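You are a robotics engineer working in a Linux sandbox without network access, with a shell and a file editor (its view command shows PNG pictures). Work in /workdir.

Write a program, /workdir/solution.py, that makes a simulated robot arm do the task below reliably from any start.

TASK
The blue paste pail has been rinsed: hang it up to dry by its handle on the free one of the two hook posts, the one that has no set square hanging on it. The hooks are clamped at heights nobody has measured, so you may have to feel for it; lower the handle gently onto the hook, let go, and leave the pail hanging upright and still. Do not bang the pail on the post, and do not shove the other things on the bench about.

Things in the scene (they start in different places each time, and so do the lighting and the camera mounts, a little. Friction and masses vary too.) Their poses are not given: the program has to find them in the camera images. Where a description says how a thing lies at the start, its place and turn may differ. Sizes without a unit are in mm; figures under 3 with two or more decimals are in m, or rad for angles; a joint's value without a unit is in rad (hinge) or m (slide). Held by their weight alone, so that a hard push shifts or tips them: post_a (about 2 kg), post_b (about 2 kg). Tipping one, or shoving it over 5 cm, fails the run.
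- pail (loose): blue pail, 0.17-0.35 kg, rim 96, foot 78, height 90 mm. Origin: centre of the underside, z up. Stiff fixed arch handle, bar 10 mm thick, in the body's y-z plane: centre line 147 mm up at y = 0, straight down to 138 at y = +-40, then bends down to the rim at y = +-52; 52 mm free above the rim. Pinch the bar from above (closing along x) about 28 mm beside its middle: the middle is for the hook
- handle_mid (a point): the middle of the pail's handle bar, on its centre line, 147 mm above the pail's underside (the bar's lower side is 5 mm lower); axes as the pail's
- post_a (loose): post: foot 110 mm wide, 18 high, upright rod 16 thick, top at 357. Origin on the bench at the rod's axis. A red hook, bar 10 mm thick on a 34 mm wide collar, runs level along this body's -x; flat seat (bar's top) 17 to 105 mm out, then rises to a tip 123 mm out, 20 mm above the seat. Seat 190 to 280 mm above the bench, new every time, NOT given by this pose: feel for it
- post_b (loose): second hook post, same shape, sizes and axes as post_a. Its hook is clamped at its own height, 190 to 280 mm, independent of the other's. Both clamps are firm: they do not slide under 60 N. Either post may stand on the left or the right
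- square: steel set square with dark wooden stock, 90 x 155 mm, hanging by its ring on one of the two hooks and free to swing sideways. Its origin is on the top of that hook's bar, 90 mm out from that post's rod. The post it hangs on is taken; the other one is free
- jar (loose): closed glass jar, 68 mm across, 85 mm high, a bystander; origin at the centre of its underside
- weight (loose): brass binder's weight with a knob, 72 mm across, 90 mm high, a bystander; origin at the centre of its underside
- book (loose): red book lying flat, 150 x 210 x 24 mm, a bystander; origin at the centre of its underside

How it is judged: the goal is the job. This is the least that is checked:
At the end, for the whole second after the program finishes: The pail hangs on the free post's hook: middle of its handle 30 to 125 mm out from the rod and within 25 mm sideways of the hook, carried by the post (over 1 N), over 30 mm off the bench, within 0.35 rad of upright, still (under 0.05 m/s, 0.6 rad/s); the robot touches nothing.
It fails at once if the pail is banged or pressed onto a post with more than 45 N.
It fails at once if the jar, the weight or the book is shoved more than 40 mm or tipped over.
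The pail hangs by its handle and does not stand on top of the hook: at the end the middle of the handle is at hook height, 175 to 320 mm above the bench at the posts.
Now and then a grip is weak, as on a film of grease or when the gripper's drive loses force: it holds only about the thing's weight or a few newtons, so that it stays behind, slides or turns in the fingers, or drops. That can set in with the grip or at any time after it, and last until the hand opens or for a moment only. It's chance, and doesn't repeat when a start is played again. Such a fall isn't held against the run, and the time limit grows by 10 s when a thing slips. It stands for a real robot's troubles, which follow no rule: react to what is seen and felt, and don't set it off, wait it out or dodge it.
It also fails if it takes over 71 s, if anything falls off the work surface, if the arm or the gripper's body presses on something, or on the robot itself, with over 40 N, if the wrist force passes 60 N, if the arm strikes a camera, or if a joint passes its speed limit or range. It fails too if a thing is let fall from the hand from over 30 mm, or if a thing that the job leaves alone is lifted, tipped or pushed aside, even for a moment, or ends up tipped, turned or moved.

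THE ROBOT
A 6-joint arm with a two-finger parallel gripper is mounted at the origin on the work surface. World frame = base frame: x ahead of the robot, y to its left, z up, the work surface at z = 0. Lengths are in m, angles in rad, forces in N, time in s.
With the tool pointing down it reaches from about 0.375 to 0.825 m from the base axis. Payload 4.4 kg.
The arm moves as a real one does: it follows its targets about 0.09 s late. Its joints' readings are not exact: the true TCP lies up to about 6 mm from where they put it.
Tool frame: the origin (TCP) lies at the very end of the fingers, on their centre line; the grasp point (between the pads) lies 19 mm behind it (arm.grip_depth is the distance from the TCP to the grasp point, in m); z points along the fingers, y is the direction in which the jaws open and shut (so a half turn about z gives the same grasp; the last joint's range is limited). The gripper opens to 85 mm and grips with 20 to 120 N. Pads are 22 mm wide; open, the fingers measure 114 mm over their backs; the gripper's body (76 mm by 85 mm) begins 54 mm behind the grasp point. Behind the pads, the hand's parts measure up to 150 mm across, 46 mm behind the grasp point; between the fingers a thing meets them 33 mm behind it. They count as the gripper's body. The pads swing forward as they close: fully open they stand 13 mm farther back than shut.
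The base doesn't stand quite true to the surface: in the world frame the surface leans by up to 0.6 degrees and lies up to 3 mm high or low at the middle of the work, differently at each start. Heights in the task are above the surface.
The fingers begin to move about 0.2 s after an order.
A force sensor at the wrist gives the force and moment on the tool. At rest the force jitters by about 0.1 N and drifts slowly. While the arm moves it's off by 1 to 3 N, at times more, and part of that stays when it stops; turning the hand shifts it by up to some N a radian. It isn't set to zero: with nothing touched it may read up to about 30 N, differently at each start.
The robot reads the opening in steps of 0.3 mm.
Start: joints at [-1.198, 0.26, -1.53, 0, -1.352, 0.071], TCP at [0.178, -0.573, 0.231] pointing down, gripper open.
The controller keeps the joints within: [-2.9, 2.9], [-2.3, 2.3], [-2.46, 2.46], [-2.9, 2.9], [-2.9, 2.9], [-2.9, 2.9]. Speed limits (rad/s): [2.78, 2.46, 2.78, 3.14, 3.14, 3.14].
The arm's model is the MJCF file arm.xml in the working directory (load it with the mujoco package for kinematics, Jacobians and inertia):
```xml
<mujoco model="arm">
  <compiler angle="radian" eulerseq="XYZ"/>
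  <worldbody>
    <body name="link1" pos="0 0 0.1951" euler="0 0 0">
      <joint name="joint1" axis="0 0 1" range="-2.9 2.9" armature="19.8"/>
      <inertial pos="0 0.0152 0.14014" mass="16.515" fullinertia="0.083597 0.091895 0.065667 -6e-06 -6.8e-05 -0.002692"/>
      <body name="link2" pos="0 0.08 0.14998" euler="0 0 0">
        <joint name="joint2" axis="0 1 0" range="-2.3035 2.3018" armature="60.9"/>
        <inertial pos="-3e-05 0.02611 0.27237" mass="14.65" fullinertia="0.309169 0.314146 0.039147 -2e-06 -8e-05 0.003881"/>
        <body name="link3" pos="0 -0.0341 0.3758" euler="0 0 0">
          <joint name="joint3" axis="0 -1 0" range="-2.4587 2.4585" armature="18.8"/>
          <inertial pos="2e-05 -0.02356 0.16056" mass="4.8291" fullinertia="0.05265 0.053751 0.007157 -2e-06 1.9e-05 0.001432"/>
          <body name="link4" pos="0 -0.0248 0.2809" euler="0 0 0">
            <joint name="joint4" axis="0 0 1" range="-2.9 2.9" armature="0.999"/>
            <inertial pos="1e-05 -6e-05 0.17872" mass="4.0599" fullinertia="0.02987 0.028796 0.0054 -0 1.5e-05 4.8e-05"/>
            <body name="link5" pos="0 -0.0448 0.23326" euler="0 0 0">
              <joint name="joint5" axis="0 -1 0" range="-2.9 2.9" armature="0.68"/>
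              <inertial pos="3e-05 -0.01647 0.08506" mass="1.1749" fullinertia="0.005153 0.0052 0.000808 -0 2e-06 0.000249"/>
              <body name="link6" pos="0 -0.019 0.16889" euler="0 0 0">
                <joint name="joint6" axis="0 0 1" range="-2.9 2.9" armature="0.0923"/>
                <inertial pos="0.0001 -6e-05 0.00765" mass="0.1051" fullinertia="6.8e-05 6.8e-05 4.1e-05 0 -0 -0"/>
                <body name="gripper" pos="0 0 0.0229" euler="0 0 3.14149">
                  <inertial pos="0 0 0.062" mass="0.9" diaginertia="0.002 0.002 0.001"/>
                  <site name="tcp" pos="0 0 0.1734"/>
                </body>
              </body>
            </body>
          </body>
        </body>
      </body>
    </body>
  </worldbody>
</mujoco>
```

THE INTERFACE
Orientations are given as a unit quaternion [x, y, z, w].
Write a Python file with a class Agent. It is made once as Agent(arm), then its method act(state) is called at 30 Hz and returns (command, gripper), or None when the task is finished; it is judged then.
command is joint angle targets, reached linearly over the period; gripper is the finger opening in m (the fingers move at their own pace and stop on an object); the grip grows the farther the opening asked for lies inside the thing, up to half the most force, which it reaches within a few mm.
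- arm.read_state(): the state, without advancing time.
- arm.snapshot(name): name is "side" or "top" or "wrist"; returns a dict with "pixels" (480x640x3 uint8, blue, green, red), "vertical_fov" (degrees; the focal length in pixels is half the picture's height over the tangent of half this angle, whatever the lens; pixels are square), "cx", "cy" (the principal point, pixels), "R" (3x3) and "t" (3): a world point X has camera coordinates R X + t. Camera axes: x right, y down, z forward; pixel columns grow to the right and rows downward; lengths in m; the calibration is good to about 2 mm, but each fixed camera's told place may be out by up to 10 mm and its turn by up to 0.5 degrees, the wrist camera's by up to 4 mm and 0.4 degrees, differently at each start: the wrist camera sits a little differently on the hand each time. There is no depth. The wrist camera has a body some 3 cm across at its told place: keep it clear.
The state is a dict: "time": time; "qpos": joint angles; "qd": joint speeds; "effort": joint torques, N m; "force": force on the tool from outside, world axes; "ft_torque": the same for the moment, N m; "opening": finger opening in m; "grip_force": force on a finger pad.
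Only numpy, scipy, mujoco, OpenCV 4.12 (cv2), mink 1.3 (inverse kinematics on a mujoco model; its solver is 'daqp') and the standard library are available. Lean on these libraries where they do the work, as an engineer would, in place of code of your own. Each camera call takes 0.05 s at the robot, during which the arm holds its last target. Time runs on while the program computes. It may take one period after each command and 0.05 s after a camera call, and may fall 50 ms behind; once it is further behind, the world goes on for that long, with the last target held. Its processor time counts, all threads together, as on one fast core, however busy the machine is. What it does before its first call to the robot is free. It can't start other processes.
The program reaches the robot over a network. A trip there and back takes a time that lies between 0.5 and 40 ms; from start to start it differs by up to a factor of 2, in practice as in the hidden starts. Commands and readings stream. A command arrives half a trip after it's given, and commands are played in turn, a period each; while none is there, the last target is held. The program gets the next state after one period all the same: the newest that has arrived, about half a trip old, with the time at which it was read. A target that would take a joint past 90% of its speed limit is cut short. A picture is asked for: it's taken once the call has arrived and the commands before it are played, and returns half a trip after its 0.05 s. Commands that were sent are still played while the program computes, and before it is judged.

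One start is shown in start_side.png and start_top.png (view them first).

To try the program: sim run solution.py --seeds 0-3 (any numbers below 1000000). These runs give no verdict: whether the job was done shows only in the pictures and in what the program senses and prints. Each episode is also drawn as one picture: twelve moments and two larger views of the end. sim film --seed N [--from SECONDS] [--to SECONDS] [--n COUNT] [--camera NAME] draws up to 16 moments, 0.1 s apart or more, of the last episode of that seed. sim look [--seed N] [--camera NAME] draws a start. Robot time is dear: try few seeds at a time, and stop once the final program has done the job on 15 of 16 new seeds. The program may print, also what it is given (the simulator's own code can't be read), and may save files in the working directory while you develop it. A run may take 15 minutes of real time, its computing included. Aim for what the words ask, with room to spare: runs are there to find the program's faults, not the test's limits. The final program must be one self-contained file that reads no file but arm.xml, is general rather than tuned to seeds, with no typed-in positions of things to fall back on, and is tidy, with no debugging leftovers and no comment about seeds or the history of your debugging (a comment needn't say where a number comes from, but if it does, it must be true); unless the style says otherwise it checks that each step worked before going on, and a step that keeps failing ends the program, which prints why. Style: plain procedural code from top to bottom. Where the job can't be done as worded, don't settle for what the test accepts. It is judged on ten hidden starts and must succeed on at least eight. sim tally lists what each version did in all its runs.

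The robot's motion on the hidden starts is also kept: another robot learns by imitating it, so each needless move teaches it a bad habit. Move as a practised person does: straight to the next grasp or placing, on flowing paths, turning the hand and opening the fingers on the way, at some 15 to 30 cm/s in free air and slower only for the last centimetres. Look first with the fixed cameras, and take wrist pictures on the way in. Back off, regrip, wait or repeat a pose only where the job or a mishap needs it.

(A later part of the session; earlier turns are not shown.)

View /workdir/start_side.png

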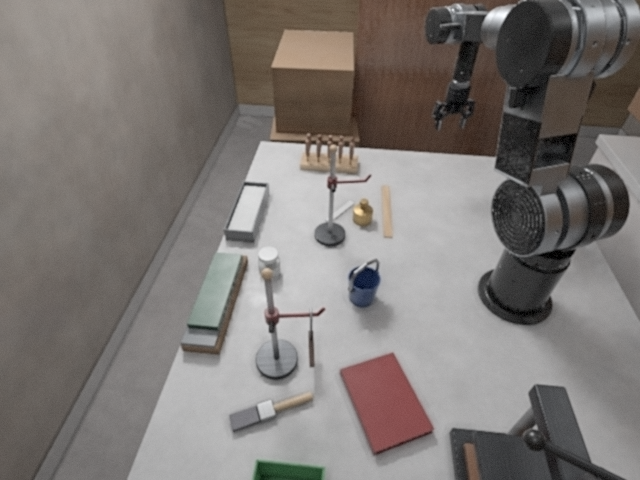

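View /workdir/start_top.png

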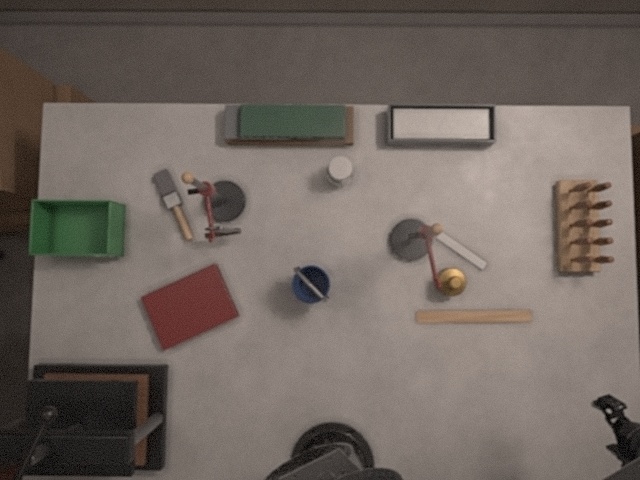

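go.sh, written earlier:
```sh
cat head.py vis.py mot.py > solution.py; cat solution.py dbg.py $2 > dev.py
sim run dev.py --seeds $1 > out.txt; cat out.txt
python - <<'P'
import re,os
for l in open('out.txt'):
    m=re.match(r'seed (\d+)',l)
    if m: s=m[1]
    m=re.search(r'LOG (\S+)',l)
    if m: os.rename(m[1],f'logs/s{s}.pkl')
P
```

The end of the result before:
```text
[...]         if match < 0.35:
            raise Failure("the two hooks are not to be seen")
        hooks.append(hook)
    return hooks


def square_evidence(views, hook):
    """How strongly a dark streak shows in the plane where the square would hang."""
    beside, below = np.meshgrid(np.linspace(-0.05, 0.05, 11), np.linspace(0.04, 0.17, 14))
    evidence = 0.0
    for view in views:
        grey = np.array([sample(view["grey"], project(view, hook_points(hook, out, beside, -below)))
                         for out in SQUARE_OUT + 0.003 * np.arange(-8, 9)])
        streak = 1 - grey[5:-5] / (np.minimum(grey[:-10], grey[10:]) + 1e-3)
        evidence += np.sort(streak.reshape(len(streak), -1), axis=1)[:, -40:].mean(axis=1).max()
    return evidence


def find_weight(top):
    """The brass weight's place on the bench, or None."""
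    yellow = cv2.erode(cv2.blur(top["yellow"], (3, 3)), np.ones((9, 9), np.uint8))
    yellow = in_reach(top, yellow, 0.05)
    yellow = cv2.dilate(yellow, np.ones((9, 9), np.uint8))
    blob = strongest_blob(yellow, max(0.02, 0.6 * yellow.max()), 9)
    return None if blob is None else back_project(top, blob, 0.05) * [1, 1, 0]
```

```bash
cd /workdir && sed -n 215,400p mot.py
```

```text
    that, lay it there with its mouth to one side. Returns the pail's pose as named for the
    grip, the grip, the hand's pose for setting it down, and how far to draw it out first."""
    balls = obstacle_balls(scene)
    grips = slanting_grips(robot, scene, balls)
    for stand, draw, (named, grip, take, joints) in itertools.product((True, False), (0, 0.16), grips):
        if stand:
            places = [turned(scene.home, yaw) for yaw in np.arange(16) * np.pi / 8]
        else:
            centre = scene.home[:3] + LYING_HEIGHT * UP
            places = [lying_pose(centre, np.arctan2(centre[1], centre[0]) + heading, LYING_PITCH,
                                 lying_angles(named)[2]) for heading in (-1.6, -1.2, 1.2, 1.6)]
        puts = [unwound(compose(place, grip)) for place in places]
        paths = [righting_path(take, put, draw, 60) for put in puts]
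        rooms = [clearance(path[5:], balls, invert(grip)) for path in paths]
        costs = [30 * crowding(room) + np.linalg.norm((put - take)[3:]) for room, put in zip(rooms, puts)]
        for k in np.argsort(costs):
            roomy = rooms[k].min() > 0.005 and lean_of(puts[k]) < 1.45
            if roomy and joints_after(robot, paths[k], joints, balls) is not None:
                return named, grip, puts[k], draw
    raise Failure("the fallen pail lies where its handle cannot be taken")


def toward_base(point):
    return -unit(np.asarray(point) * [1, 1, 0])


def plan_reach(robot, scene, take):
    """A path that ends by coming down on the handle along the fingers."""
    start, options = robot.hand, []
    above = backed_off(take, np.clip(np.linalg.norm(start[:3] - take[:3]), 0.05, 0.09))[:3]
    for back, bow, hop in itertools.product((0, 0.03, 0.06), (0, -0.05, 0.05, 0.1), (0, 0.08)):
        entry = above + back * toward_base(above)
        middle = (start[:3] + entry) / 2
        options.append([middle + bow * toward_base(middle) + hop * UP, entry,
                        backed_off(take, 0.035)[:3]])
    return best_path(start, take, options, [(1, 1), (0.12, 1), (1, 0.01)], (0.0, 0.09),
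                     obstacle_balls(scene))


def plan_carry(robot, scene, grip, flip):
    """A path up from the bench, round to the front of the hook, over its tip and to its seat."""
    def hand_at(out, lift):
        return unwound(compose(hanging(scene.hook, flip, out, lift), grip))

    start, goal, options = robot.hand, hand_at(HANG_OUT, -OVERRUN), []
    mouth, inside = hand_at(0.15, THREAD_LIFT)[:3], hand_at(0.106, THREAD_LIFT)[:3]
    over = hand_at(HANG_OUT, 0.014)[:3]
    fronts = [hand_at(out, THREAD_LIFT + extra)[:3] for out, extra in ((0.2, 0), (0.23, 0), (0.21, 0.025))]
    for back, bow, front in itertools.product((0, 0.03, 0.06), (0, 0.04, 0.08, 0.13), fronts):
        lifted = start[:3] + back * toward_base(start[:3]) + UP * max(0.105, 0.7 * (front[2] - start[2]))
        middle = (lifted + front) / 2
        options.append([lifted, middle + bow * toward_base(middle), front, mouth, inside, over])
    cuts = [(0.06, 0.08), (1, 1), (0.08, 1), (1, 0.01), (0.012, 1), (1, 0.006)]
    return best_path(start, goal, options, cuts, (0.02, 0.14), obstacle_balls(scene), invert(grip))


# ---------------------------------------------------------------- moving

def tick(robot, hand=None):
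    """Send one command and take in the next state. `haste` is the largest share of a joint's
    speed limit that the command asked for."""
    if hand is not None:
        step = solve_joints(robot, hand, robot.joints, 2)[0] - robot.joints
        robot.hand, robot.haste = hand, np.max(np.abs(step) / (JOINT_SPEEDS * DT))
        robot.joints = robot.joints + step * min(1.0, 0.75 / (robot.haste + 1e-6))
    robot.state = yield robot.joints, robot.fingers
    robot.forces.append(robot.state["force"])


def timed(path, slow_zones):
    """The path sampled at the control rate, with the distance left at each sample.
    `slow_zones` pairs distances from the end with the speeds allowed there."""
    run = path_run(path)
    step = run[1:] - run[:-1] + 1e-9
    turn = np.linalg.norm(np.gradient(path[:, 3:], axis=0), axis=1) / step.mean()
    bend = np.linalg.norm(np.gradient(unit(np.gradient(path[:, :3], axis=0)), axis=0), axis=1) / step.mean()
    speed = np.minimum.reduce([np.interp(run[-1] - run, *zip(*slow_zones)),
                               TURN_SPEED / (turn + 1e-6), np.sqrt(2 * ACCELERATION / (bend + 1e-6))])
    speed[[0, -1]] = 0
    for k in range(1, len(run)):
        speed[k] = min(speed[k], np.sqrt(speed[k - 1] ** 2 + 2 * ACCELERATION * step[k - 1]))
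    for k in range(len(run) - 2, -1, -1):
        speed[k] = min(speed[k], np.sqrt(speed[k + 1] ** 2 + 2 * ACCELERATION * step[k]))
    clock = np.append(0, np.cumsum(2 * step / (speed[1:] + speed[:-1])))
    done = np.interp(np.arange(-DT, clock[-1] + 3 * DT, DT), clock, run)
    done = np.append(gaussian_filter1d(done, 1.5, mode="nearest")[:-1], run[-1])
    return np.column_stack([np.interp(done, run, c) for c in path.T]), run[-1] - done


def new_course(path, slow_zones):
    """A path made ready to follow. Setting `aim` eases it over to a better end pose."""
    hands, lefts = timed(path, slow_zones)
    return SimpleNamespace(hands=hands, lefts=lefts, length=lefts[0], left=lefts[0], index=0.0,
                           throttle=1.0, done=False, aim=path[-1], easing=np.zeros(6),
                           fix=np.zeros(6), trail=[path[0]])


def advance(robot, course, pace=1.0):
    """Go one period further along the course."""
    end, last = course.hands[-1], len(course.hands) - 1
    wanted = course.aim - end
    wanted[3] = wrap(wanted[3])
    gap = wanted - course.easing
    course.easing += gap * min(0.35, 0.02 / (np.linalg.norm(gap[3:]) + 1e-9))
    course.fix += 0.35 * (course.easing - course.fix)
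    course.throttle = min(1.0, course.throttle + 0.05, course.throttle * 0.6 / (robot.haste + 1e-6))
    course.index = min(course.index + pace * course.throttle, last)
    k = min(int(course.index), last - 1)
    hand = course.hands[k] + (course.index - k) * (course.hands[k + 1] - course.hands[k])
    course.left = course.lefts[round(course.index)]
    course.done = course.index == last and np.abs(wanted - course.fix).max() < 5e-4
    swung = (rot_z(course.fix[3]) - np.eye(3)) @ (hand[:3] - end[:3])
    course.trail.append(shifted(hand + course.fix, swung))
    yield from tick(robot, course.trail[-1])


def brake(robot, course):
    for pace in (0.8, 0.6, 0.4, 0.2):
        yield from advance(robot, course, pace)


def move(robot, goal, speed, corners=()):
    """A plain move through free air."""
    path = hand_path(robot.hand, goal, corners, [(0.04, 0.04)] * len(corners), 100)
    course = new_course(path, [(0, speed)])
    while not course.done:
        yield from advance(robot, course)


def stop_here(robot, relief=0.0):
    """Take back the way by which the target has run ahead of the hand, and rise by `relief`."""
    yield from tick(robot, shifted(measured_hand(robot), relief * UP))


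def force_change(robot):
    """How the force differs from what it was a moment ago."""
    return np.mean(robot.forces[-2:], axis=0) - np.median(robot.forces[-18:-4], axis=0)


def holding(robot):
    return 0.005 < robot.state["opening"] < 0.016


def open_fingers(robot):
    robot.fingers = LOOSE
    for _ in range(45):
        yield from tick(robot)
        if robot.state["opening"] > LOOSE - 0.004:
            return
    raise Failure("the fingers do not open")


def close_fingers(robot):
    """Close on the bar; open and close again if the pads hardly press. True if it is held."""
    for _ in range(3):
        robot.fingers, narrow = SHUT, 0
        for _ in range(45):
            yield from tick(robot)
            narrow += robot.state["opening"] < 0.016
            if robot.state["grip_force"] > FIRM or narrow > 6:
                break
        if robot.state["grip_force"] > FIRM or not holding(robot):
            return holding(robot)
        yield from open_fingers(robot)
    return False


def measured_hand(robot):
    robot.model.update(robot.state["qpos"])
    tool = robot.model.get_transform_frame_to_world("tcp", "site")
    return pose_from(tool.translation(), tool.rotation().as_matrix() @ HAND_TO_TOOL, robot.hand[3])


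def wrist_view(robot):
    """A wrist picture and the hand's pose when it was taken."""
    view = make_view(robot.arm.snapshot("wrist"))
    axes = view["R"].T @ robot.camera_axes
    view["hand"] = pose_from(view["eye"] - axes @ robot.camera_place, axes, robot.hand[3])
    return view


# ---------------------------------------------------------------- the job

def survey(robot):
    """Find everything with the fixed cameras, and note where the wrist camera sits."""
    top, side = (make_view(robot.arm.snapshot(name)) for name in ("top", "side"))
```

```bash
cd /workdir && cp solution.py solution_v1.py && cp mot.py mot_v1.py && cp head.py head_v1.py && python - <<'P'
s=open('mot.py').read(); h=open('head.py').read()
def rep(t,a,b,n=1):
    assert t.count(a)==n,(a,t.count(a)); return t.replace(a,b)
h=rep(h,"HANG_OUT = 0.090                        # from the rod to where the handle is hung\n",
"HANG_OUTS = (0.090, 0.083, 0.076, 0.069)   # from the rod to the handle, best for the hand first\n")
s=rep(s,"WEIGHT_TOP - 0.016, 0.016]]","WEIGHT_TOP - 0.016, 0.020]]")
s=rep(s,'''    seed = np.array([bearing''','''    guess = np.array([bearing''')
s=rep(s,"hand, seed, 7)","hand, guess, 7)")
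s=rep(s,'''def choose_grip(robot, scene):''','''def choose_place(scene):
    """How far from the rod to hang the pail, so that its foot stays clear of the weight."""
    if scene.weight is None:
        return HANG_OUTS[0]
    grip, balls = pinch(0, 0), weight_balls(scene.weight)
    hands = np.array([compose(hanging(scene.hook, 0, out, 0), grip) for out in HANG_OUTS])
    return HANG_OUTS[np.argmax(np.minimum(clearance(hands, balls, invert(grip)), 0.008))]


def choose_grip(robot, scene):''')
s=rep(s,'''        balls += [[*scene.weight[:2], 0.035, WEIGHT_R + 0.006],
                  [*scene.weight[:2], WEIGHT_TOP - 0.016, 0.020]]
''','''        balls += list(weight_balls(scene.weight))
''')
s=rep(s,'''def obstacle_balls(scene):''','''def weight_balls(weight):
    return np.array([[*weight[:2], 0.035, WEIGHT_R + 0.006], [*weight[:2], WEIGHT_TOP - 0.016, 0.020]])


def obstacle_balls(scene):''')
s=rep(s,"(0.2, HANG_OUT)","(0.2, scene.out)")
s=rep(s,"hand_at(HANG_OUT, -OVERRUN)","hand_at(scene.out, -OVERRUN)")
s=rep(s,"hand_at(0.106, THREAD_LIFT)","hand_at(scene.out + 0.016, THREAD_LIFT)")
s=rep(s,"hand_at(HANG_OUT, 0.014)","hand_at(scene.out, 0.014)")
s=rep(s,"flip, HANG_OUT, -OVERRUN","flip, scene.out, -OVERRUN")
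s=rep(s,"flip, HANG_OUT, 0)","flip, scene.out, 0)")
s=rep(s,'''    course = new_course(plan_carry(robot, scene, grip, flip),
                        [(OVERRUN + 0.003, FEEL_SPEED), (0.018, 0.03), (0.04, 0.07), (0.14, 0.12),
                         (0.22, FREE_SPEED)])
    hook_looks, views, held, pace = [0.13, 0.09, 0.036], [], invert(grip), 1.0
''','''    deeper = HANG_OUTS[0] - scene.out
    course = new_course(plan_carry(robot, scene, grip, flip),
                        [(OVERRUN + 0.003, FEEL_SPEED), (0.018, 0.03), (0.04, 0.07),
                         (0.14 + deeper, 0.12), (0.22 + deeper, FREE_SPEED)])
    hook_looks, views, held, pace = [0.13 + deeper, 0.09 + deeper, 0.036], [], invert(grip), 1.0
''')
s=rep(s,'''        pail, grip, flip = choose_grip(robot, scene)
''','''        scene.out = choose_place(scene)
        pail, grip, flip = choose_grip(robot, scene)
''')
open('mot.py','w').write(s); open('head.py','w').write(h)
P
grep -n "HANG_OUT\b" mot.py
cat > t7.py <<'P'
from u import *
exec(open('head.py').read()+open('vis.py').read()+open('mot.py').read())
np.set_printoptions(precision=3,suppress=True,linewidth=200)
for i in range(54):
    d=load(i); r=Agent(SimpleNamespace(snapshot=lambda n:d[n])).robot; r.state=d['state']; r.joints=r.state['qpos'].copy(); r.hand=measured_hand(r)
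    sc=survey(r); sc.out=choose_place(sc); rel=(sc.weight-sc.hook[:3])@rot_z(sc.hook[3])*[-1,1,-1]
    row=[]
    for o in (sc.out,.083,.076,.069):
        sc.out=o; r.hand=measured_hand(r)
        pail,grip,flip=choose_grip(r,sc); r.hand=unwound(compose(pail,grip)); p2=plan_carry(r,sc,grip,flip); B=obstacle_balls(sc)
        row.append('%.3f lean %.2f %.2f hand %.3f w %.3f|'%(o,grip[4],grip[5],clearance(p2[-1:],B)[0],clearance(p2,weight_balls(sc.weight),invert(grip)).min()))
    print(i,rel,*row)
P
python t7.py
```

```text
0 [-0.013 -0.6    0.276] 0.090 lean 0.00 0.00 hand 0.005 w 0.383| 0.083 lean 0.00 0.00 hand 0.005 w 0.383| 0.076 lean 0.20 -0.00 hand 0.001 w 0.383| 0.069 lean 0.20 -0.22 hand 0.008 w 0.383|
1 [ 0.072 -0.101  0.192] 0.090 lean 0.00 0.00 hand 0.005 w 0.022| 0.083 lean 0.00 0.00 hand 0.005 w 0.021| 0.076 lean 0.20 -0.00 hand 0.001 w 0.020| 0.069 lean 0.20 -0.22 hand 0.008 w 0.020|
2 [ 0.039 -0.52   0.252] 0.090 lean 0.00 0.00 hand 0.005 w 0.233| 0.083 lean 0.00 0.00 hand 0.005 w 0.233| 0.076 lean 0.20 -0.00 hand 0.001 w 0.233| 0.069 lean 0.20 -0.22 hand 0.008 w 0.233|
3 [ 0.199 -0.191  0.201] 0.090 lean 0.00 0.00 hand 0.005 w 0.120| 0.083 lean 0.00 0.00 hand 0.005 w 0.121| 0.076 lean 0.20 -0.00 hand 0.001 w 0.121| 0.069 lean 0.00 -0.22 hand 0.004 w 0.125|
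4 [ 0.069 -0.551  0.235] 0.090 lean 0.00 0.00 hand 0.005 w 0.228| 0.083 lean 0.00 0.00 hand 0.005 w 0.228| 0.076 lean 0.20 -0.00 hand 0.001 w 0.228| 0.069 lean 0.00 -0.22 hand 0.005 w 0.228|
5 [ 0.176 -0.148  0.278] 0.090 lean 0.00 0.00 hand 0.005 w 0.120| 0.083 lean 0.00 0.00 hand 0.005 w 0.123| 0.076 lean 0.20 -0.00 hand 0.001 w 0.123| 0.069 lean 0.00 -0.22 hand 0.005 w 0.126|
6 [ 0.108 -0.627  0.201] 0.090 lean 0.00 0.00 hand 0.005 w 0.101| 0.083 lean 0.00 0.00 hand 0.005 w 0.101| 0.076 lean 0.20 -0.00 hand 0.001 w 0.101| 0.069 lean 0.00 -0.22 hand 0.004 w 0.101|
7 [ 0.148 -0.284  0.233] 0.090 lean 0.00 -0.22 hand 0.009 w 0.113| 0.083 lean 0.00 -0.22 hand 0.009 w 0.113| 0.076 lean 0.00 -0.22 hand 0.006 w 0.113| 0.069 lean 0.00 -0.22 hand 0.004 w 0.113|
8 [ 0.239 -0.745  0.228] 0.090 lean 0.00 0.00 hand 0.005 w 0.131| 0.083 lean 0.00 0.00 hand 0.005 w 0.131| 0.076 lean 0.20 -0.00 hand 0.001 w 0.131| 0.069 lean 0.00 -0.22 hand 0.003 w 0.131|
9 [ 0.131 -0.201  0.222] 0.090 lean 0.00 0.00 hand 0.005 w 0.128| 0.083 lean 0.00 0.00 hand 0.005 w 0.130| 0.076 lean 0.20 -0.00 hand 0.001 w 0.132| 0.069 lean 0.20 -0.22 hand 0.008 w 0.134|
10 [ 0.009 -0.506  0.275] 0.090 lean -0.20 -0.00 hand 0.002 w 0.365| 0.083 lean -0.20 -0.00 hand 0.001 w 0.365| 0.076 lean -0.20 -0.00 hand 0.001 w 0.365| 0.069 lean -0.20 -0.22 hand 0.008 w 0.352|
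11 [-0.128 -0.672  0.244] 0.090 lean 0.00 0.00 hand 0.005 w 0.263| 0.083 lean 0.00 0.00 hand 0.005 w 0.263| 0.076 lean 0.20 -0.00 hand 0.001 w 0.263| 0.069 lean 0.00 -0.22 hand 0.006 w 0.263|
12 [-0.003 -0.235  0.263] 0.090 lean 0.00 0.00 hand 0.005 w 0.147| 0.083 lean 0.00 0.00 hand 0.005 w 0.147| 0.076 lean 0.20 -0.00 hand 0.001 w 0.147| 0.069 lean 0.00 -0.22 hand 0.004 w 0.147|
13 [ 0.156 -0.123  0.283] 0.090 lean 0.20 -0.00 hand 0.002 w 0.047| 0.083 lean 0.20 -0.00 hand 0.001 w 0.047| 0.076 lean 0.20 -0.00 hand 0.001 w 0.047| 0.069 lean 0.20 -0.22 hand 0.008 w 0.047|
14 [ 0.153 -0.162  0.241] 0.090 lean 0.00 0.00 hand 0.005 w 0.104| 0.083 lean 0.00 0.00 hand 0.005 w 0.107| 0.076 lean 0.00 -0.22 hand 0.008 w 0.110| 0.069 lean -0.20 -0.22 hand 0.008 w 0.112|
15 [-0.056 -0.716  0.28 ] 0.090 lean 0.00 0.00 hand 0.005 w 0.404| 0.083 lean 0.00 0.00 hand 0.005 w 0.404| 0.076 lean -0.20 -0.00 hand 0.001 w 0.394| 0.069 lean -0.39 -0.02 hand -0.001 w 0.400|
16 [ 0.242 -0.195  0.263] 0.090 lean 0.00 0.00 hand 0.005 w 0.112| 0.083 lean 0.00 0.00 hand 0.005 w 0.112| 0.076 lean 0.20 -0.00 hand 0.001 w 0.112| 0.069 lean 0.00 -0.22 hand 0.004 w 0.112|
17 [ 0.248 -0.444  0.192] 0.090 lean 0.00 0.00 hand 0.005 w 0.184| 0.083 lean 0.00 0.00 hand 0.005 w 0.184| 0.076 lean 0.20 -0.00 hand 0.001 w 0.184| 0.069 lean 0.20 -0.22 hand 0.008 w 0.184|
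18 [ 0.196 -0.041  0.199] 0.090 lean 0.00 0.00 hand 0.005 w 0.004| 0.083 lean 0.00 0.00 hand 0.005 w 0.004| 0.076 lean 0.20 -0.00 hand 0.001 w 0.004| 0.069 lean 0.00 -0.22 hand 0.004 w 0.004|
19 [ 0.175 -0.213  0.272] 0.090 lean 0.00 0.00 hand 0.005 w 0.167| 0.083 lean 0.00 0.00 hand 0.005 w 0.170| 0.076 lean 0.00 -0.22 hand 0.008 w 0.172| 0.069 lean 0.20 -0.22 hand 0.008 w 0.173|
20 [ 0.181 -0.091  0.232] 0.090 lean 0.00 0.00 hand 0.005 w 0.050| 0.083 lean 0.00 0.00 hand 0.005 w 0.050| 0.076 lean 0.20 -0.00 hand 0.001 w 0.051| 0.069 lean 0.00 -0.22 hand 0.004 w 0.055|
21 [ 0.07  -0.658  0.248] 0.090 lean 0.00 0.00 hand 0.005 w 0.385| 0.083 lean 0.00 0.00 hand 0.005 w 0.385| 0.076 lean 0.20 -0.00 hand 0.001 w 0.385| 0.069 lean 0.20 -0.22 hand 0.008 w 0.385|
22 [ 0.119 -0.179  0.238] 0.090 lean 0.20 -0.00 hand 0.002 w 0.111| 0.083 lean 0.20 -0.00 hand 0.001 w 0.112| 0.076 lean 0.20 -0.00 hand 0.001 w 0.113| 0.069 lean 0.00 -0.22 hand 0.007 w 0.115|
23 [ 0.075 -0.488  0.23 ] 0.090 lean 0.00 0.00 hand 0.005 w 0.091| 0.083 lean 0.00 0.00 hand 0.005 w 0.091| 0.076 lean 0.20 -0.00 hand 0.001 w 0.091| 0.069 lean 0.00 -0.22 hand 0.003 w 0.091|
24 [ 0.047 -0.313  0.263] 0.090 lean 0.00 0.00 hand 0.005 w 0.246| 0.083 lean 0.00 0.00 hand 0.005 w 0.245| 0.076 lean 0.20 -0.00 hand 0.001 w 0.245| 0.069 lean 0.00 -0.22 hand 0.004 w 0.244|
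25 [ 0.082 -0.454  0.209] 0.090 lean 0.00 0.00 hand 0.005 w 0.091| 0.083 lean 0.00 0.00 hand 0.005 w 0.091| 0.076 lean 0.00 -0.22 hand 0.008 w 0.091| 0.069 lean 0.20 -0.22 hand 0.008 w 0.091|
26 [ 0.159 -0.405  0.205] 0.090 lean 0.00 0.00 hand 0.005 w 0.326| 0.083 lean 0.00 0.00 hand 0.005 w 0.328| 0.076 lean 0.20 -0.00 hand 0.001 w 0.328| 0.069 lean 0.00 -0.22 hand 0.006 w 0.329|
27 [ 0.239 -0.224  0.275] 0.090 lean 0.00 0.00 hand 0.005 w 0.186| 0.083 lean 0.00 0.00 hand 0.005 w 0.186| 0.076 lean 0.20 -0.00 hand 0.001 w 0.186| 0.069 lean 0.20 -0.22 hand 0.008 w 0.189|
28 [-0.059 -0.68   0.26 ] 0.090 lean 0.00 0.00 hand 0.005 w 0.291| 0.083 lean 0.00 0.00 hand 0.005 w 0.291| 0.076 lean 0.20 -0.00 hand 0.001 w 0.291| 0.069 lean 0.00 -0.22 hand 0.003 w 0.291|
29 [ 0.137 -0.532  0.211] 0.090 lean 0.00 0.00 hand 0.005 w 0.447| 0.083 lean 0.00 0.00 hand 0.005 w 0.448| 0.076 lean 0.20 -0.00 hand 0.001 w 0.448| 0.069 lean 0.20 -0.22 hand 0.008 w 0.449|
30 [ 0.193 -0.545  0.243] 0.090 lean 0.00 0.00 hand 0.005 w 0.470| 0.083 lean 0.00 0.00 hand 0.005 w 0.472| 0.076 lean 0.00 -0.22 hand 0.008 w 0.475| 0.069 lean 0.20 -0.22 hand 0.008 w 0.473|
31 [ 0.148 -0.133  0.217] 0.090 lean 0.00 0.00 hand 0.005 w 0.069| 0.083 lean 0.00 0.00 hand 0.005 w 0.072| 0.076 lean 0.20 -0.00 hand 0.001 w 0.075| 0.069 lean 0.20 -0.22 hand 0.008 w 0.076|
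32 [ 0.074 -0.293  0.23 ] 0.090 lean 0.00 0.00 hand 0.005 w 0.216| 0.083 lean 0.00 0.00 hand 0.005 w 0.216| 0.076 lean 0.20 -0.00 hand 0.001 w 0.216| 0.069 lean 0.00 -0.22 hand 0.004 w 0.216|
33 [ 0.218 -0.183  0.228] 0.090 lean 0.00 0.00 hand 0.005 w 0.125| 0.083 lean 0.00 0.00 hand 0.005 w 0.127| 0.076 lean 0.20 -0.00 hand 0.001 w 0.127| 0.069 lean 0.20 -0.22 hand 0.008 w 0.125|
34 [ 0.098 -0.533  0.276] 0.090 lean 0.00 0.00 hand 0.005 w 0.348| 0.083 lean 0.00 0.00 hand 0.005 w 0.348| 0.076 lean 0.20 -0.00 hand 0.001 w 0.348| 0.069 lean 0.00 -0.22 hand 0.006 w 0.348|
35 [ 0.21  -0.122  0.264] 0.090 lean 0.00 0.00 hand 0.005 w 0.095| 0.083 lean 0.00 0.00 hand 0.005 w 0.098| 0.076 lean -0.20 -0.00 hand 0.001 w 0.098| 0.069 lean 0.00 -0.22 hand 0.004 w 0.105|
36 [ 0.067 -0.527  0.204] 0.090 lean 0.00 0.00 hand 0.005 w 0.245| 0.083 lean 0.00 0.00 hand 0.005 w 0.245| 0.076 lean 0.20 -0.00 hand 0.001 w 0.245| 0.069 lean 0.00 -0.22 hand 0.006 w 0.245|
37 [ 0.139 -0.177  0.202] 0.090 lean 0.00 0.00 hand 0.005 w 0.104| 0.083 lean 0.00 0.00 hand 0.005 w 0.106| 0.076 lean 0.20 -0.00 hand 0.001 w 0.107| 0.069 lean 0.00 -0.22 hand 0.005 w 0.107|
38 [ 0.21  -0.451  0.234] 0.090 lean 0.00 -0.22 hand 0.009 w 0.351| 0.083 lean 0.00 -0.22 hand 0.009 w 0.351| 0.076 lean 0.00 -0.22 hand 0.006 w 0.351| 0.069 lean 0.00 -0.22 hand 0.005 w 0.351|
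39 [ 0.07  -0.108  0.25 ] 0.090 lean 0.00 0.00 hand 0.005 w 0.055| 0.083 lean 0.00 0.00 hand 0.005 w 0.054| 0.076 lean 0.20 -0.00 hand 0.001 w 0.053| 0.069 lean 0.20 -0.22 hand 0.008 w 0.053|
40 [ 0.116 -0.189  0.259] 0.090 lean 0.00 0.00 hand 0.005 w 0.127| 0.083 lean 0.00 0.00 hand 0.005 w 0.128| 0.076 lean -0.20 -0.00 hand 0.001 w 0.129| 0.069 lean 0.00 -0.22 hand 0.003 w 0.131|
41 [ 0.319 -0.511  0.244] 0.090 lean 0.00 0.00 hand 0.005 w 0.326| 0.083 lean 0.00 0.00 hand 0.005 w 0.326| 0.076 lean 0.20 -0.00 hand 0.001 w 0.326| 0.069 lean 0.20 -0.22 hand 0.008 w 0.326|
42 [ 0.142 -0.52   0.232] 0.090 lean 0.00 0.00 hand 0.005 w 0.293| 0.083 lean 0.00 0.00 hand 0.005 w 0.293| 0.076 lean 0.20 -0.00 hand 0.001 w 0.293| 0.069 lean 0.00 -0.22 hand 0.004 w 0.293|
43 [ 0.264 -0.441  0.232] 0.090 lean 0.00 0.00 hand 0.005 w 0.201| 0.083 lean 0.00 0.00 hand 0.005 w 0.201| 0.076 lean 0.20 -0.00 hand 0.001 w 0.201| 0.069 lean 0.00 -0.22 hand 0.004 w 0.201|
44 [ 0.335 -0.428  0.244] 0.090 lean 0.00 0.00 hand 0.005 w 0.379| 0.083 lean 0.00 0.00 hand 0.005 w 0.380| 0.076 lean 0.20 -0.00 hand 0.001 w 0.386| 0.069 lean 0.20 -0.22 hand 0.008 w 0.385|
45 [ 0.299 -0.56   0.25 ] 0.090 lean 0.00 0.00 hand 0.005 w 0.324| 0.083 lean 0.00 0.00 hand 0.005 w 0.324| 0.076 lean 0.20 -0.00 hand 0.001 w 0.324| 0.069 lean 0.20 -0.22 hand 0.008 w 0.324|
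46 [ 0.223 -0.423  0.259] 0.090 lean 0.00 0.00 hand 0.005 w 0.359| 0.083 lean 0.00 0.00 hand 0.005 w 0.357| 0.076 lean 0.20 -0.00 hand 0.001 w 0.358| 0.069 lean 0.20 -0.22 hand 0.008 w 0.359|
47 [-0.03  -0.678  0.206] 0.090 lean 0.00 0.00 hand 0.005 w 0.358| 0.083 lean 0.00 0.00 hand 0.005 w 0.358| 0.076 lean 0.20 -0.00 hand 0.001 w 0.358| 0.069 lean 0.00 -0.22 hand 0.007 w 0.358|
48 [ 0.179 -0.544  0.204] 0.090 lean 0.00 0.00 hand 0.005 w 0.259| 0.083 lean 0.00 0.00 hand 0.005 w 0.259| 0.076 lean 0.20 -0.00 hand 0.001 w 0.259| 0.069 lean 0.00 -0.22 hand 0.006 w 0.259|
49 [ 0.195 -0.569  0.203] 0.090 lean 0.00 0.00 hand 0.005 w 0.198| 0.083 lean 0.00 0.00 hand 0.005 w 0.198| 0.076 lean 0.20 -0.00 hand 0.001 w 0.198| 0.069 lean 0.00 -0.22 hand 0.005 w 0.198|
50 [ 0.412 -0.551  0.211] 0.090 lean 0.00 0.00 hand 0.005 w 0.280| 0.083 lean 0.00 0.00 hand 0.005 w 0.280| 0.076 lean 0.20 -0.00 hand 0.001 w 0.280| 0.069 lean 0.20 -0.22 hand 0.008 w 0.280|
51 [ 0.095 -0.097  0.233] 0.090 lean 0.00 0.00 hand 0.005 w 0.034| 0.083 lean 0.00 0.00 hand 0.005 w 0.035| 0.076 lean 0.20 -0.00 hand 0.001 w 0.036| 0.069 lean 0.00 -0.22 hand 0.005 w 0.037|
52 [ 0.054 -0.162  0.276] 0.090 lean 0.20 -0.00 hand 0.002 w 0.115| 0.083 lean 0.20 -0.00 hand 0.001 w 0.114| 0.076 lean 0.20 -0.00 hand 0.001 w 0.113| 0.069 lean 0.20 -0.22 hand 0.008 w 0.112|
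53 [ 0.135 -0.155  0.264] 0.090 lean 0.00 0.00 hand 0.005 w 0.104| 0.083 lean 0.00 0.00 hand 0.005 w 0.106| 0.076 lean -0.20 -0.00 hand 0.001 w 0.108| 0.069 lean 0.00 -0.22 hand 0.004 w 0.110|
```

```bash
cd /workdir && python - <<'P'
s=open('mot.py').read(); v=open('vis.py').read()
def rep(t,a,b,n=1):
    assert t.count(a)==n,(a,t.count(a)); return t.replace(a,b)
s=rep(s,'''def weight_balls(weight):
    return np.array([[*weight[:2], 0.035, WEIGHT_R + 0.006], [*weight[:2], WEIGHT_TOP - 0.016, 0.020]])


''','')
s=rep(s,'''    if scene.weight is not None:
        balls += list(weight_balls(scene.weight))
    return np.array(balls)''','''    return np.vstack([balls, scene.weight])''')
s=rep(s,"(gap - balls[:, 3]).min(axis=1)","(gap - balls[:, 3]).min(axis=1, initial=1.0)")
s=rep(s,'''    if scene.weight is None:
        return HANG_OUTS[0]
    grip, balls = pinch(0, 0), weight_balls(scene.weight)
''','''    grip = pinch(0, 0)
''')
s=rep(s,"clearance(hands, balls, invert(grip)), 0.008","clearance(hands, scene.weight, invert(grip)), 0.008")
s=rep(s,'''            scene.hook, scene.taken, scene.home = scene.hook + error, scene.taken + error, scene.pail
''','''            scene.hook, scene.taken = scene.hook + error, scene.taken + error
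            scene.weight, scene.home = scene.weight + error, scene.pail
''')
v=rep(v,'''"""The brass weight's place on the bench, or None."""''','''"""The brass weight's body and knob as rows of (x, y, z, radius); no rows if it is not seen."""''')
v=rep(v,'''    return None if blob is None else back_project(top, blob, 0.05) * [1, 1, 0]
''','''    if blob is None:
        return np.empty((0, 4))
    x, y, _ = back_project(top, blob, 0.05)
    return np.array([[x, y, 0.035, WEIGHT_R + 0.006], [x, y, WEIGHT_TOP - 0.016, 0.020]])
''')
open('mot.py','w').write(s); open('vis.py','w').write(v)
P
sed -i 's/(scene.weight-scene.hook\[:3\])/(scene.weight[0,:3]*[1,1,0]-scene.hook[:3])/' inj4.py
grep -n "weight" dbg.py; cat dbg.py | head -60; bash go.sh 1002 inj4.py
```

```text

import pickle, time, os
np.set_printoptions(precision=4, suppress=True, linewidth=200)
_A = Agent
class _Arm:
    def __init__(s, arm, log): s.a, s.log = arm, log
    def snapshot(s, n):
        r = s.a.snapshot(n)
        if len(s.log['shots']) < 30: s.log['shots'].append((n, len(s.log['st']), r))
        return r
    def __getattr__(s, k): return getattr(s.a, k)
class Agent(_A):
    def __init__(s, arm):
        s.log = {'shots': [], 'st': [], 'cmd': [], 'cpu': []}
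        super().__init__(_Arm(arm, s.log))
    def act(s, st):
        s.log['st'].append(st); t = time.process_time()
        r = super().act(st)
        s.log['cpu'].append(time.process_time() - t); s.log['cmd'].append((s.robot.hand.copy(), s.robot.fingers))
        if r is None:
            name = 'logs/%d.pkl' % (time.time_ns() % 10**12)
            pickle.dump(s.log, open(name, 'wb')); print('LOG', name, 'end', st['time'])
        return r
_R=[None]
def _t(): return '%.2f'%_R[0].state['time']
def _wrap(name,fmt):
    f=globals()[name]
    def g(*a,**k):
        r=f(*a,**k); s=fmt(a,r)
        if s: print(' ',_t(),name,s)
        return r
    globals()[name]=g
_sv=survey
def survey(robot):
    _R[0]=robot; return _sv(robot)
_wrap('fit_about',lambda a,r:'%s %s %.2f'%(np.round(r[0][:3]*1000,1),np.round(r[0][3:]*57.3,1),r[2]))
_wrap('fit_outline',lambda a,r:'%s %.2f'%(r[0],r[1]) if 'hand' in a[0][0] and a[2] in (hook_outline,pail_outline) and a[4][2]>0 else None)
_wrap('locate_pail',lambda a,r:'%s %.2f'%r)
_wrap('fit_lying',lambda a,r:'%s %.2f'%r if len(a[2])==13 else None)
_wrap('choose_grip',lambda a,r:'%s %s hook %s'%(r[0][:4],r[1][4:],a[1].hook))
_wrap('choose_righting',lambda a,r:'%s %s put %s'%(r[1],unwound(compose(r[0],r[1])),r[2]))
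_c=carry_to_hook
def carry_to_hook(robot,scene,grip,flip):
    r=yield from _c(robot,scene,grip,flip)
    print(' ',_t(),'carry',r[0],'left %.3f dz %.1f'%(r[1].left,1000*(robot.hand[2]-r[1].aim[2]-OVERRUN)),np.round(force_change(robot),1))
    return r
seed 1002: ran (12.32 s, 0.08 s of it while the program computed)
  peaks (forces smoothed over 0.04 s; joint_speed as a share of its limit): {'wrist_N': 5.18, 'joint_speed': 0.46}
  printed:
      0.00 choose_grip [ 0.5319 -0.0077  0.      2.9101] [ 0.3897 -0.0173] hook [ 0.6387 -0.3427  0.218  -0.0632]
      2.83 fit_outline [0.53   0.0061 0.0023 2.9476 0.     0.    ] 0.68
      3.36 fit_outline [0.5287 0.0038 0.0031 2.9377 0.     0.    ] 0.70
      4.76 fit_about [ 0.3 -1.2  3.4] [0.5 1.1 0.6] 0.76
      6.62 fit_about [ 0.6 -0.9  3.4] [0.1 0.8 0.6] 0.74
      6.62 fit_outline [ 0.65   -0.3324  0.2218 -0.0762] 0.71
      7.09 fit_about [ 0.4 -0.7  3.3] [-0.1  1.   0.3] 0.72
      7.09 fit_outline [ 0.6357 -0.3323  0.2346 -0.0587] 0.69
      8.06 fit_about [ 0.4 -1.   3.2] [0.1 0.8 0.5] 0.61
      8.06 fit_outline [ 0.6354 -0.3321  0.2337 -0.063 ] 0.79
      9.36 carry None left 0.005 dz -0.6 [-0.4  1.1  4.2]
    WEIGHT rel [ 0.1344 -0.0153 -0.2337] bench 0.003058720069998998 out 0.069
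      10.46 fit_about [-0.1 -0.1 -1. ] [-1.  -1.  -0.1] 0.66
      10.56 fit_about [-0.1  0.2 -1.5] [-0.5 -1.5  0.3] 0.67
      10.66 fit_about [-0.1 -0.3 -1.5] [-0.2 -0.4  0.5] 0.70
      10.76 fit_about [-0.2 -0.7 -1.1] [-0.9  0.9  0.2] 0.67
      10.86 fit_about [-0.2 -0.6 -0.5] [-1.3  1.2 -0.2] 0.66
      10.96 fit_about [-0.3 -0.3 -1. ] [-1.2  0.4 -0.4] 0.66
    The pail hangs on the free hook.
    LOG logs/571260262047.pkl end 10.9583
seed 1002 drawn, picture: /workdir/pics/film_116_1002.png
1 run
```

View /workdir/pics/film_116_1002.png

```bash
cd /workdir && python - <<'P'
import pickle,numpy as np
np.set_printoptions(precision=1,suppress=True,linewidth=200)
L=pickle.load(open('logs/s1002.pkl','rb'))
f0=L['st'][0]['force']
for s,c in list(zip(L['st'],L['cmd']))[-150::2]: print('%.2f'%s['time'],s['force']-f0,c[0][:3]*1000,'%.1f'%(s['opening']*1000))
P
```

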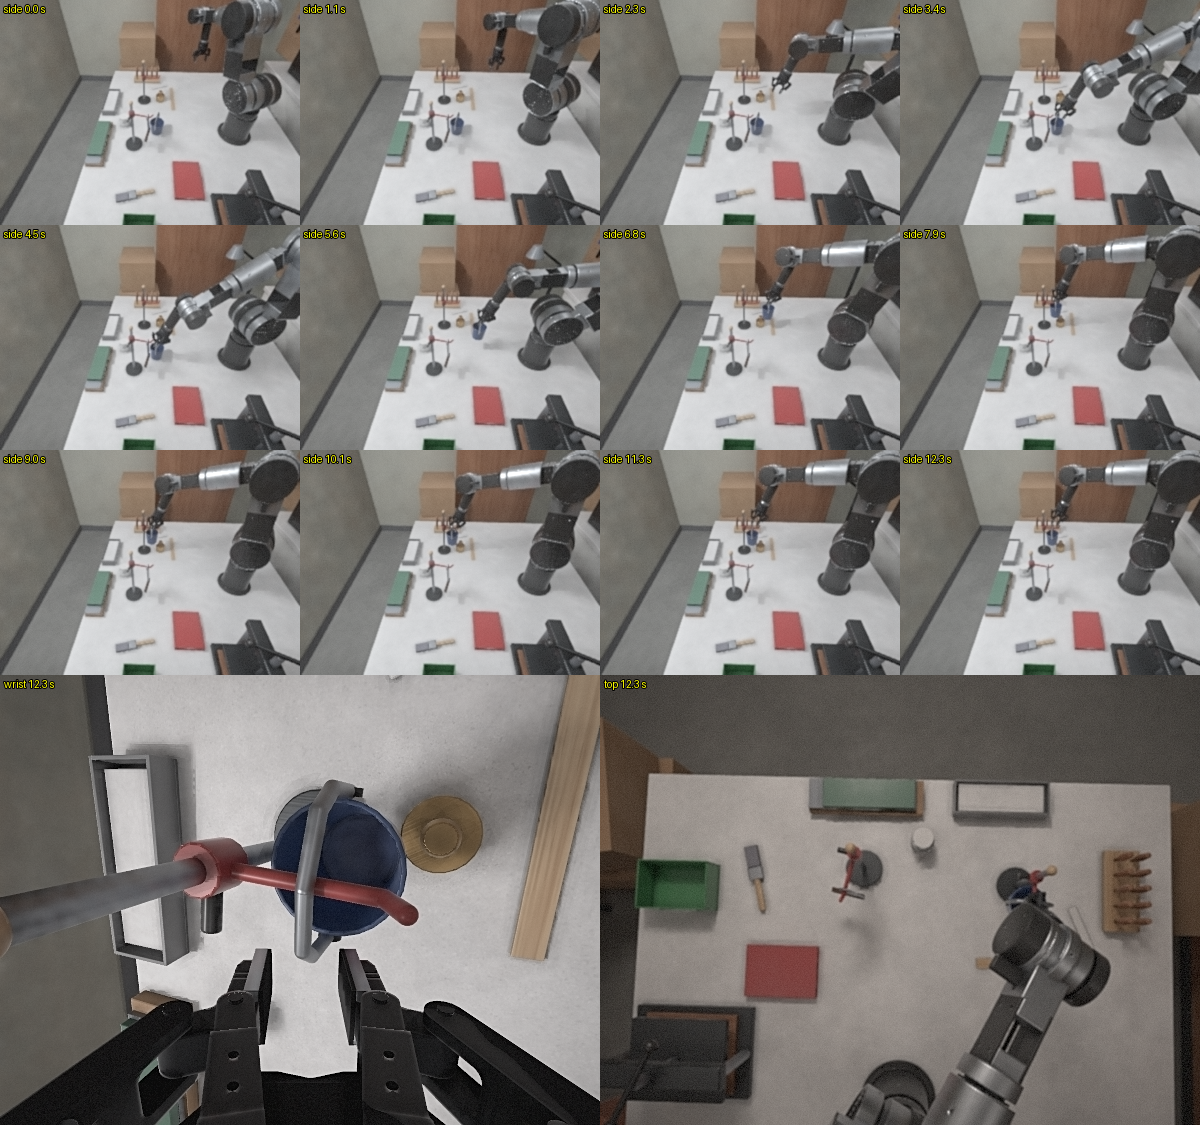

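```text
5.46 [-0.3  0.8 -2. ] [394.7 -50.6 232.1] 8.2
5.53 [-0.3  1.  -1.6] [384.  -65.8 232.2] 8.2
5.59 [-0.6  0.8 -1.2] [375.9 -82.5 232.4] 8.2
5.66 [-0.8  1.7 -1.9] [ 371.2 -100.2  232.5] 8.2
5.72 [-0.6  0.9 -0. ] [ 370.  -118.6  232.6] 8.2
5.79 [-1.   0.2 -2.1] [ 371.8 -137.1  232.7] 8.2
5.86 [-0.3 -0.2 -1.7] [ 376.2 -155.3  232.8] 8.2
5.92 [-1.1 -0.1 -2.1] [ 382.8 -172.7  232.9] 8.2
5.99 [-1.1 -0.2 -2.2] [ 390.8 -189.6  233. ] 8.2
6.06 [ 0.3 -1.5 -1.8] [ 399.6 -205.8  233. ] 8.2
6.12 [-0.3 -1.1 -1.3] [ 408.1 -221.3  233.1] 8.2
6.19 [-0.  -0.9 -2.1] [ 416.  -235.2  233.2] 8.2
6.26 [ 0.  -0.9 -1.9] [ 423.4 -247.1  233.3] 8.2
6.33 [ 0.4 -0.3 -1.8] [ 430.2 -257.3  233.3] 8.2
6.39 [ 0.3 -1.2 -1.8] [ 436.6 -266.   233.3] 8.2
6.46 [-0.2 -0.5 -1.4] [ 442.6 -273.2  233.4] 8.2
6.53 [-0.  -0.7 -1.7] [ 448.5 -279.3  233.4] 8.2
6.59 [ 0.  -1.  -2.1] [ 454.4 -284.5  233.4] 8.2
6.72 [ 0.2 -0.8 -1.6] [ 465.  -288.3  233.6] 8.2
6.79 [-0.9  0.2 -2.6] [ 476.1 -290.7  233.8] 8.2
6.86 [-1.6 -0.4 -1.9] [ 486.2 -291.3  234. ] 8.2
6.92 [-0.5 -0.4 -1.2] [ 494.8 -291.7  234. ] 8.2
6.99 [ 0.1 -0.8 -1. ] [ 502.5 -292.1  234.1] 8.2
7.06 [ 0.2 -0.4 -1.6] [ 509.6 -292.6  234.1] 8.2
7.19 [ 0.9 -0.1 -1.2] [ 512.  -293.8  237.7] 8.2
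7.26 [ 0.   0.5 -2.9] [ 514.  -294.9  241.4] 8.2
7.33 [ 0.  -0.7 -2.7] [ 517.2 -295.8  243.9] 8.2
7.39 [-0.7  0.3 -2.6] [ 521.5 -296.4  245.4] 8.2
7.46 [-1.1  0.  -2.1] [ 526.4 -296.9  246.1] 8.2
7.53 [-0.3 -0.1 -1.3] [ 531.5 -297.3  246.5] 8.2
7.59 [-0.6 -0.6 -0.9] [ 536.8 -297.6  246.7] 8.2
7.66 [-0.3  0.1 -1.2] [ 542.  -297.9  246.8] 8.2
7.72 [ 0.1  0.2 -1.8] [ 547.1 -298.2  246.9] 8.2
7.79 [-0.1  0.3 -2. ] [ 552.1 -298.5  246.7] 8.2
7.86 [-0.3  0.4 -1.8] [ 556.8 -298.8  245.7] 8.2
7.92 [-0.4 -0.4 -1.5] [ 561.2 -299.1  244. ] 8.2
7.99 [-0.1 -0.5 -1.3] [ 564.9 -299.3  241.6] 8.2
8.06 [ 0.2 -0.3 -1.9] [ 567.9 -299.4  238.8] 8.2
8.19 [ 0.1 -0.2 -1.9] [ 570.2 -299.4  235.9] 8.2
8.26 [-0.4 -0.2 -2. ] [ 572.1 -299.5  233.2] 8.2
8.32 [-0.6 -0.2 -1.7] [ 573.7 -299.5  230.7] 8.2
8.39 [-0.8 -0.1 -2. ] [ 574.8 -299.6  228.5] 8.2
8.46 [-0.2 -0.3 -1.7] [ 575.7 -299.6  226.4] 8.2
8.53 [-0.1 -0.  -1.7] [ 576.1 -299.6  224.5] 8.2
8.59 [ 0.3  0.  -1.9] [ 576.2 -299.6  222.9] 8.2
8.66 [ 0.1 -0.2 -2. ] [ 576.3 -299.6  221.4] 8.2
8.72 [-0.1 -0.1 -2.1] [ 576.3 -299.6  220.2] 8.2
8.79 [-0.1 -0.2 -2. ] [ 576.3 -299.6  219.1] 8.2
8.86 [-0.  -0.2 -1.8] [ 576.3 -299.6  218.1] 8.2
8.93 [ 0.5 -0.  -1.5] [ 576.3 -299.6  217.3] 8.2
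8.99 [ 0.1 -0.4 -1.7] [ 576.3 -299.6  216.4] 8.2
9.06 [-0.2 -0.1 -1.7] [ 576.3 -299.6  215.6] 8.2
9.12 [-0.2 -0.3 -1.9] [ 576.3 -299.6  214.8] 8.2
9.19 [-0.2 -0.  -1.9] [ 576.3 -299.6  214. ] 8.2
9.26 [-0.2 -0.2 -2.1] [ 576.3 -299.6  213.2] 8.2
9.32 [-0.2  0.5  1.6] [ 576.1 -300.4  214.2] 8.2
9.39 [-0.5  1.7  5. ] [ 576.1 -300.4  214.2] 8.2
9.46 [-0.4  1.6  5.1] [ 576.1 -300.4  214.2] 8.2
9.53 [-0.4  1.5  5.2] [ 576.1 -300.4  214.2] 8.2
9.59 [ 0.  -0.1  0.6] [ 576.1 -300.4  214.2] 10.4
9.66 [-0.3 -0.1  0.2] [ 576.1 -300.4  214.2] 20.2
9.72 [-0.2 -0.2  0.5] [ 576.  -300.3  214.6] 29.3
9.79 [-0.2  0.   0.5] [ 575.3 -300.3  216.2] 30.0
9.86 [-0.2  0.   0.6] [ 573.9 -300.2  219.9] 30.0
9.93 [ 0.5 -0.6  0.3] [ 571.4 -300.1  226.1] 30.0
9.99 [-0.2 -0.3 -0.4] [ 568.1 -300.   234.7] 30.0
10.06 [ 0.3 -0.2 -0.8] [ 564.1 -299.8  244.8] 30.0
10.12 [ 0.3  0.4 -0.9] [ 560.3 -299.6  254.3] 30.0
10.19 [-0.5 -0.2 -0.4] [ 557.4 -299.4  261.7] 30.0
10.26 [-0.4  0.6 -0.7] [ 555.5 -299.3  266.6] 30.0
10.32 [-0.5  0.1  1.1] [ 554.5 -299.3  269.1] 30.0
10.39 [-0.6  0.1  1.5] [ 554.2 -299.3  269.9] 30.0
10.46 [ 0.  -0.2  1.2] [ 554.1 -299.3  270. ] 30.0
10.66 [-0.1 -0.1  0.1] [ 554.1 -299.3  270. ] 30.0
10.86 [-0.2 -0.3  0.2] [ 554.1 -299.3  270. ] 30.0
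```

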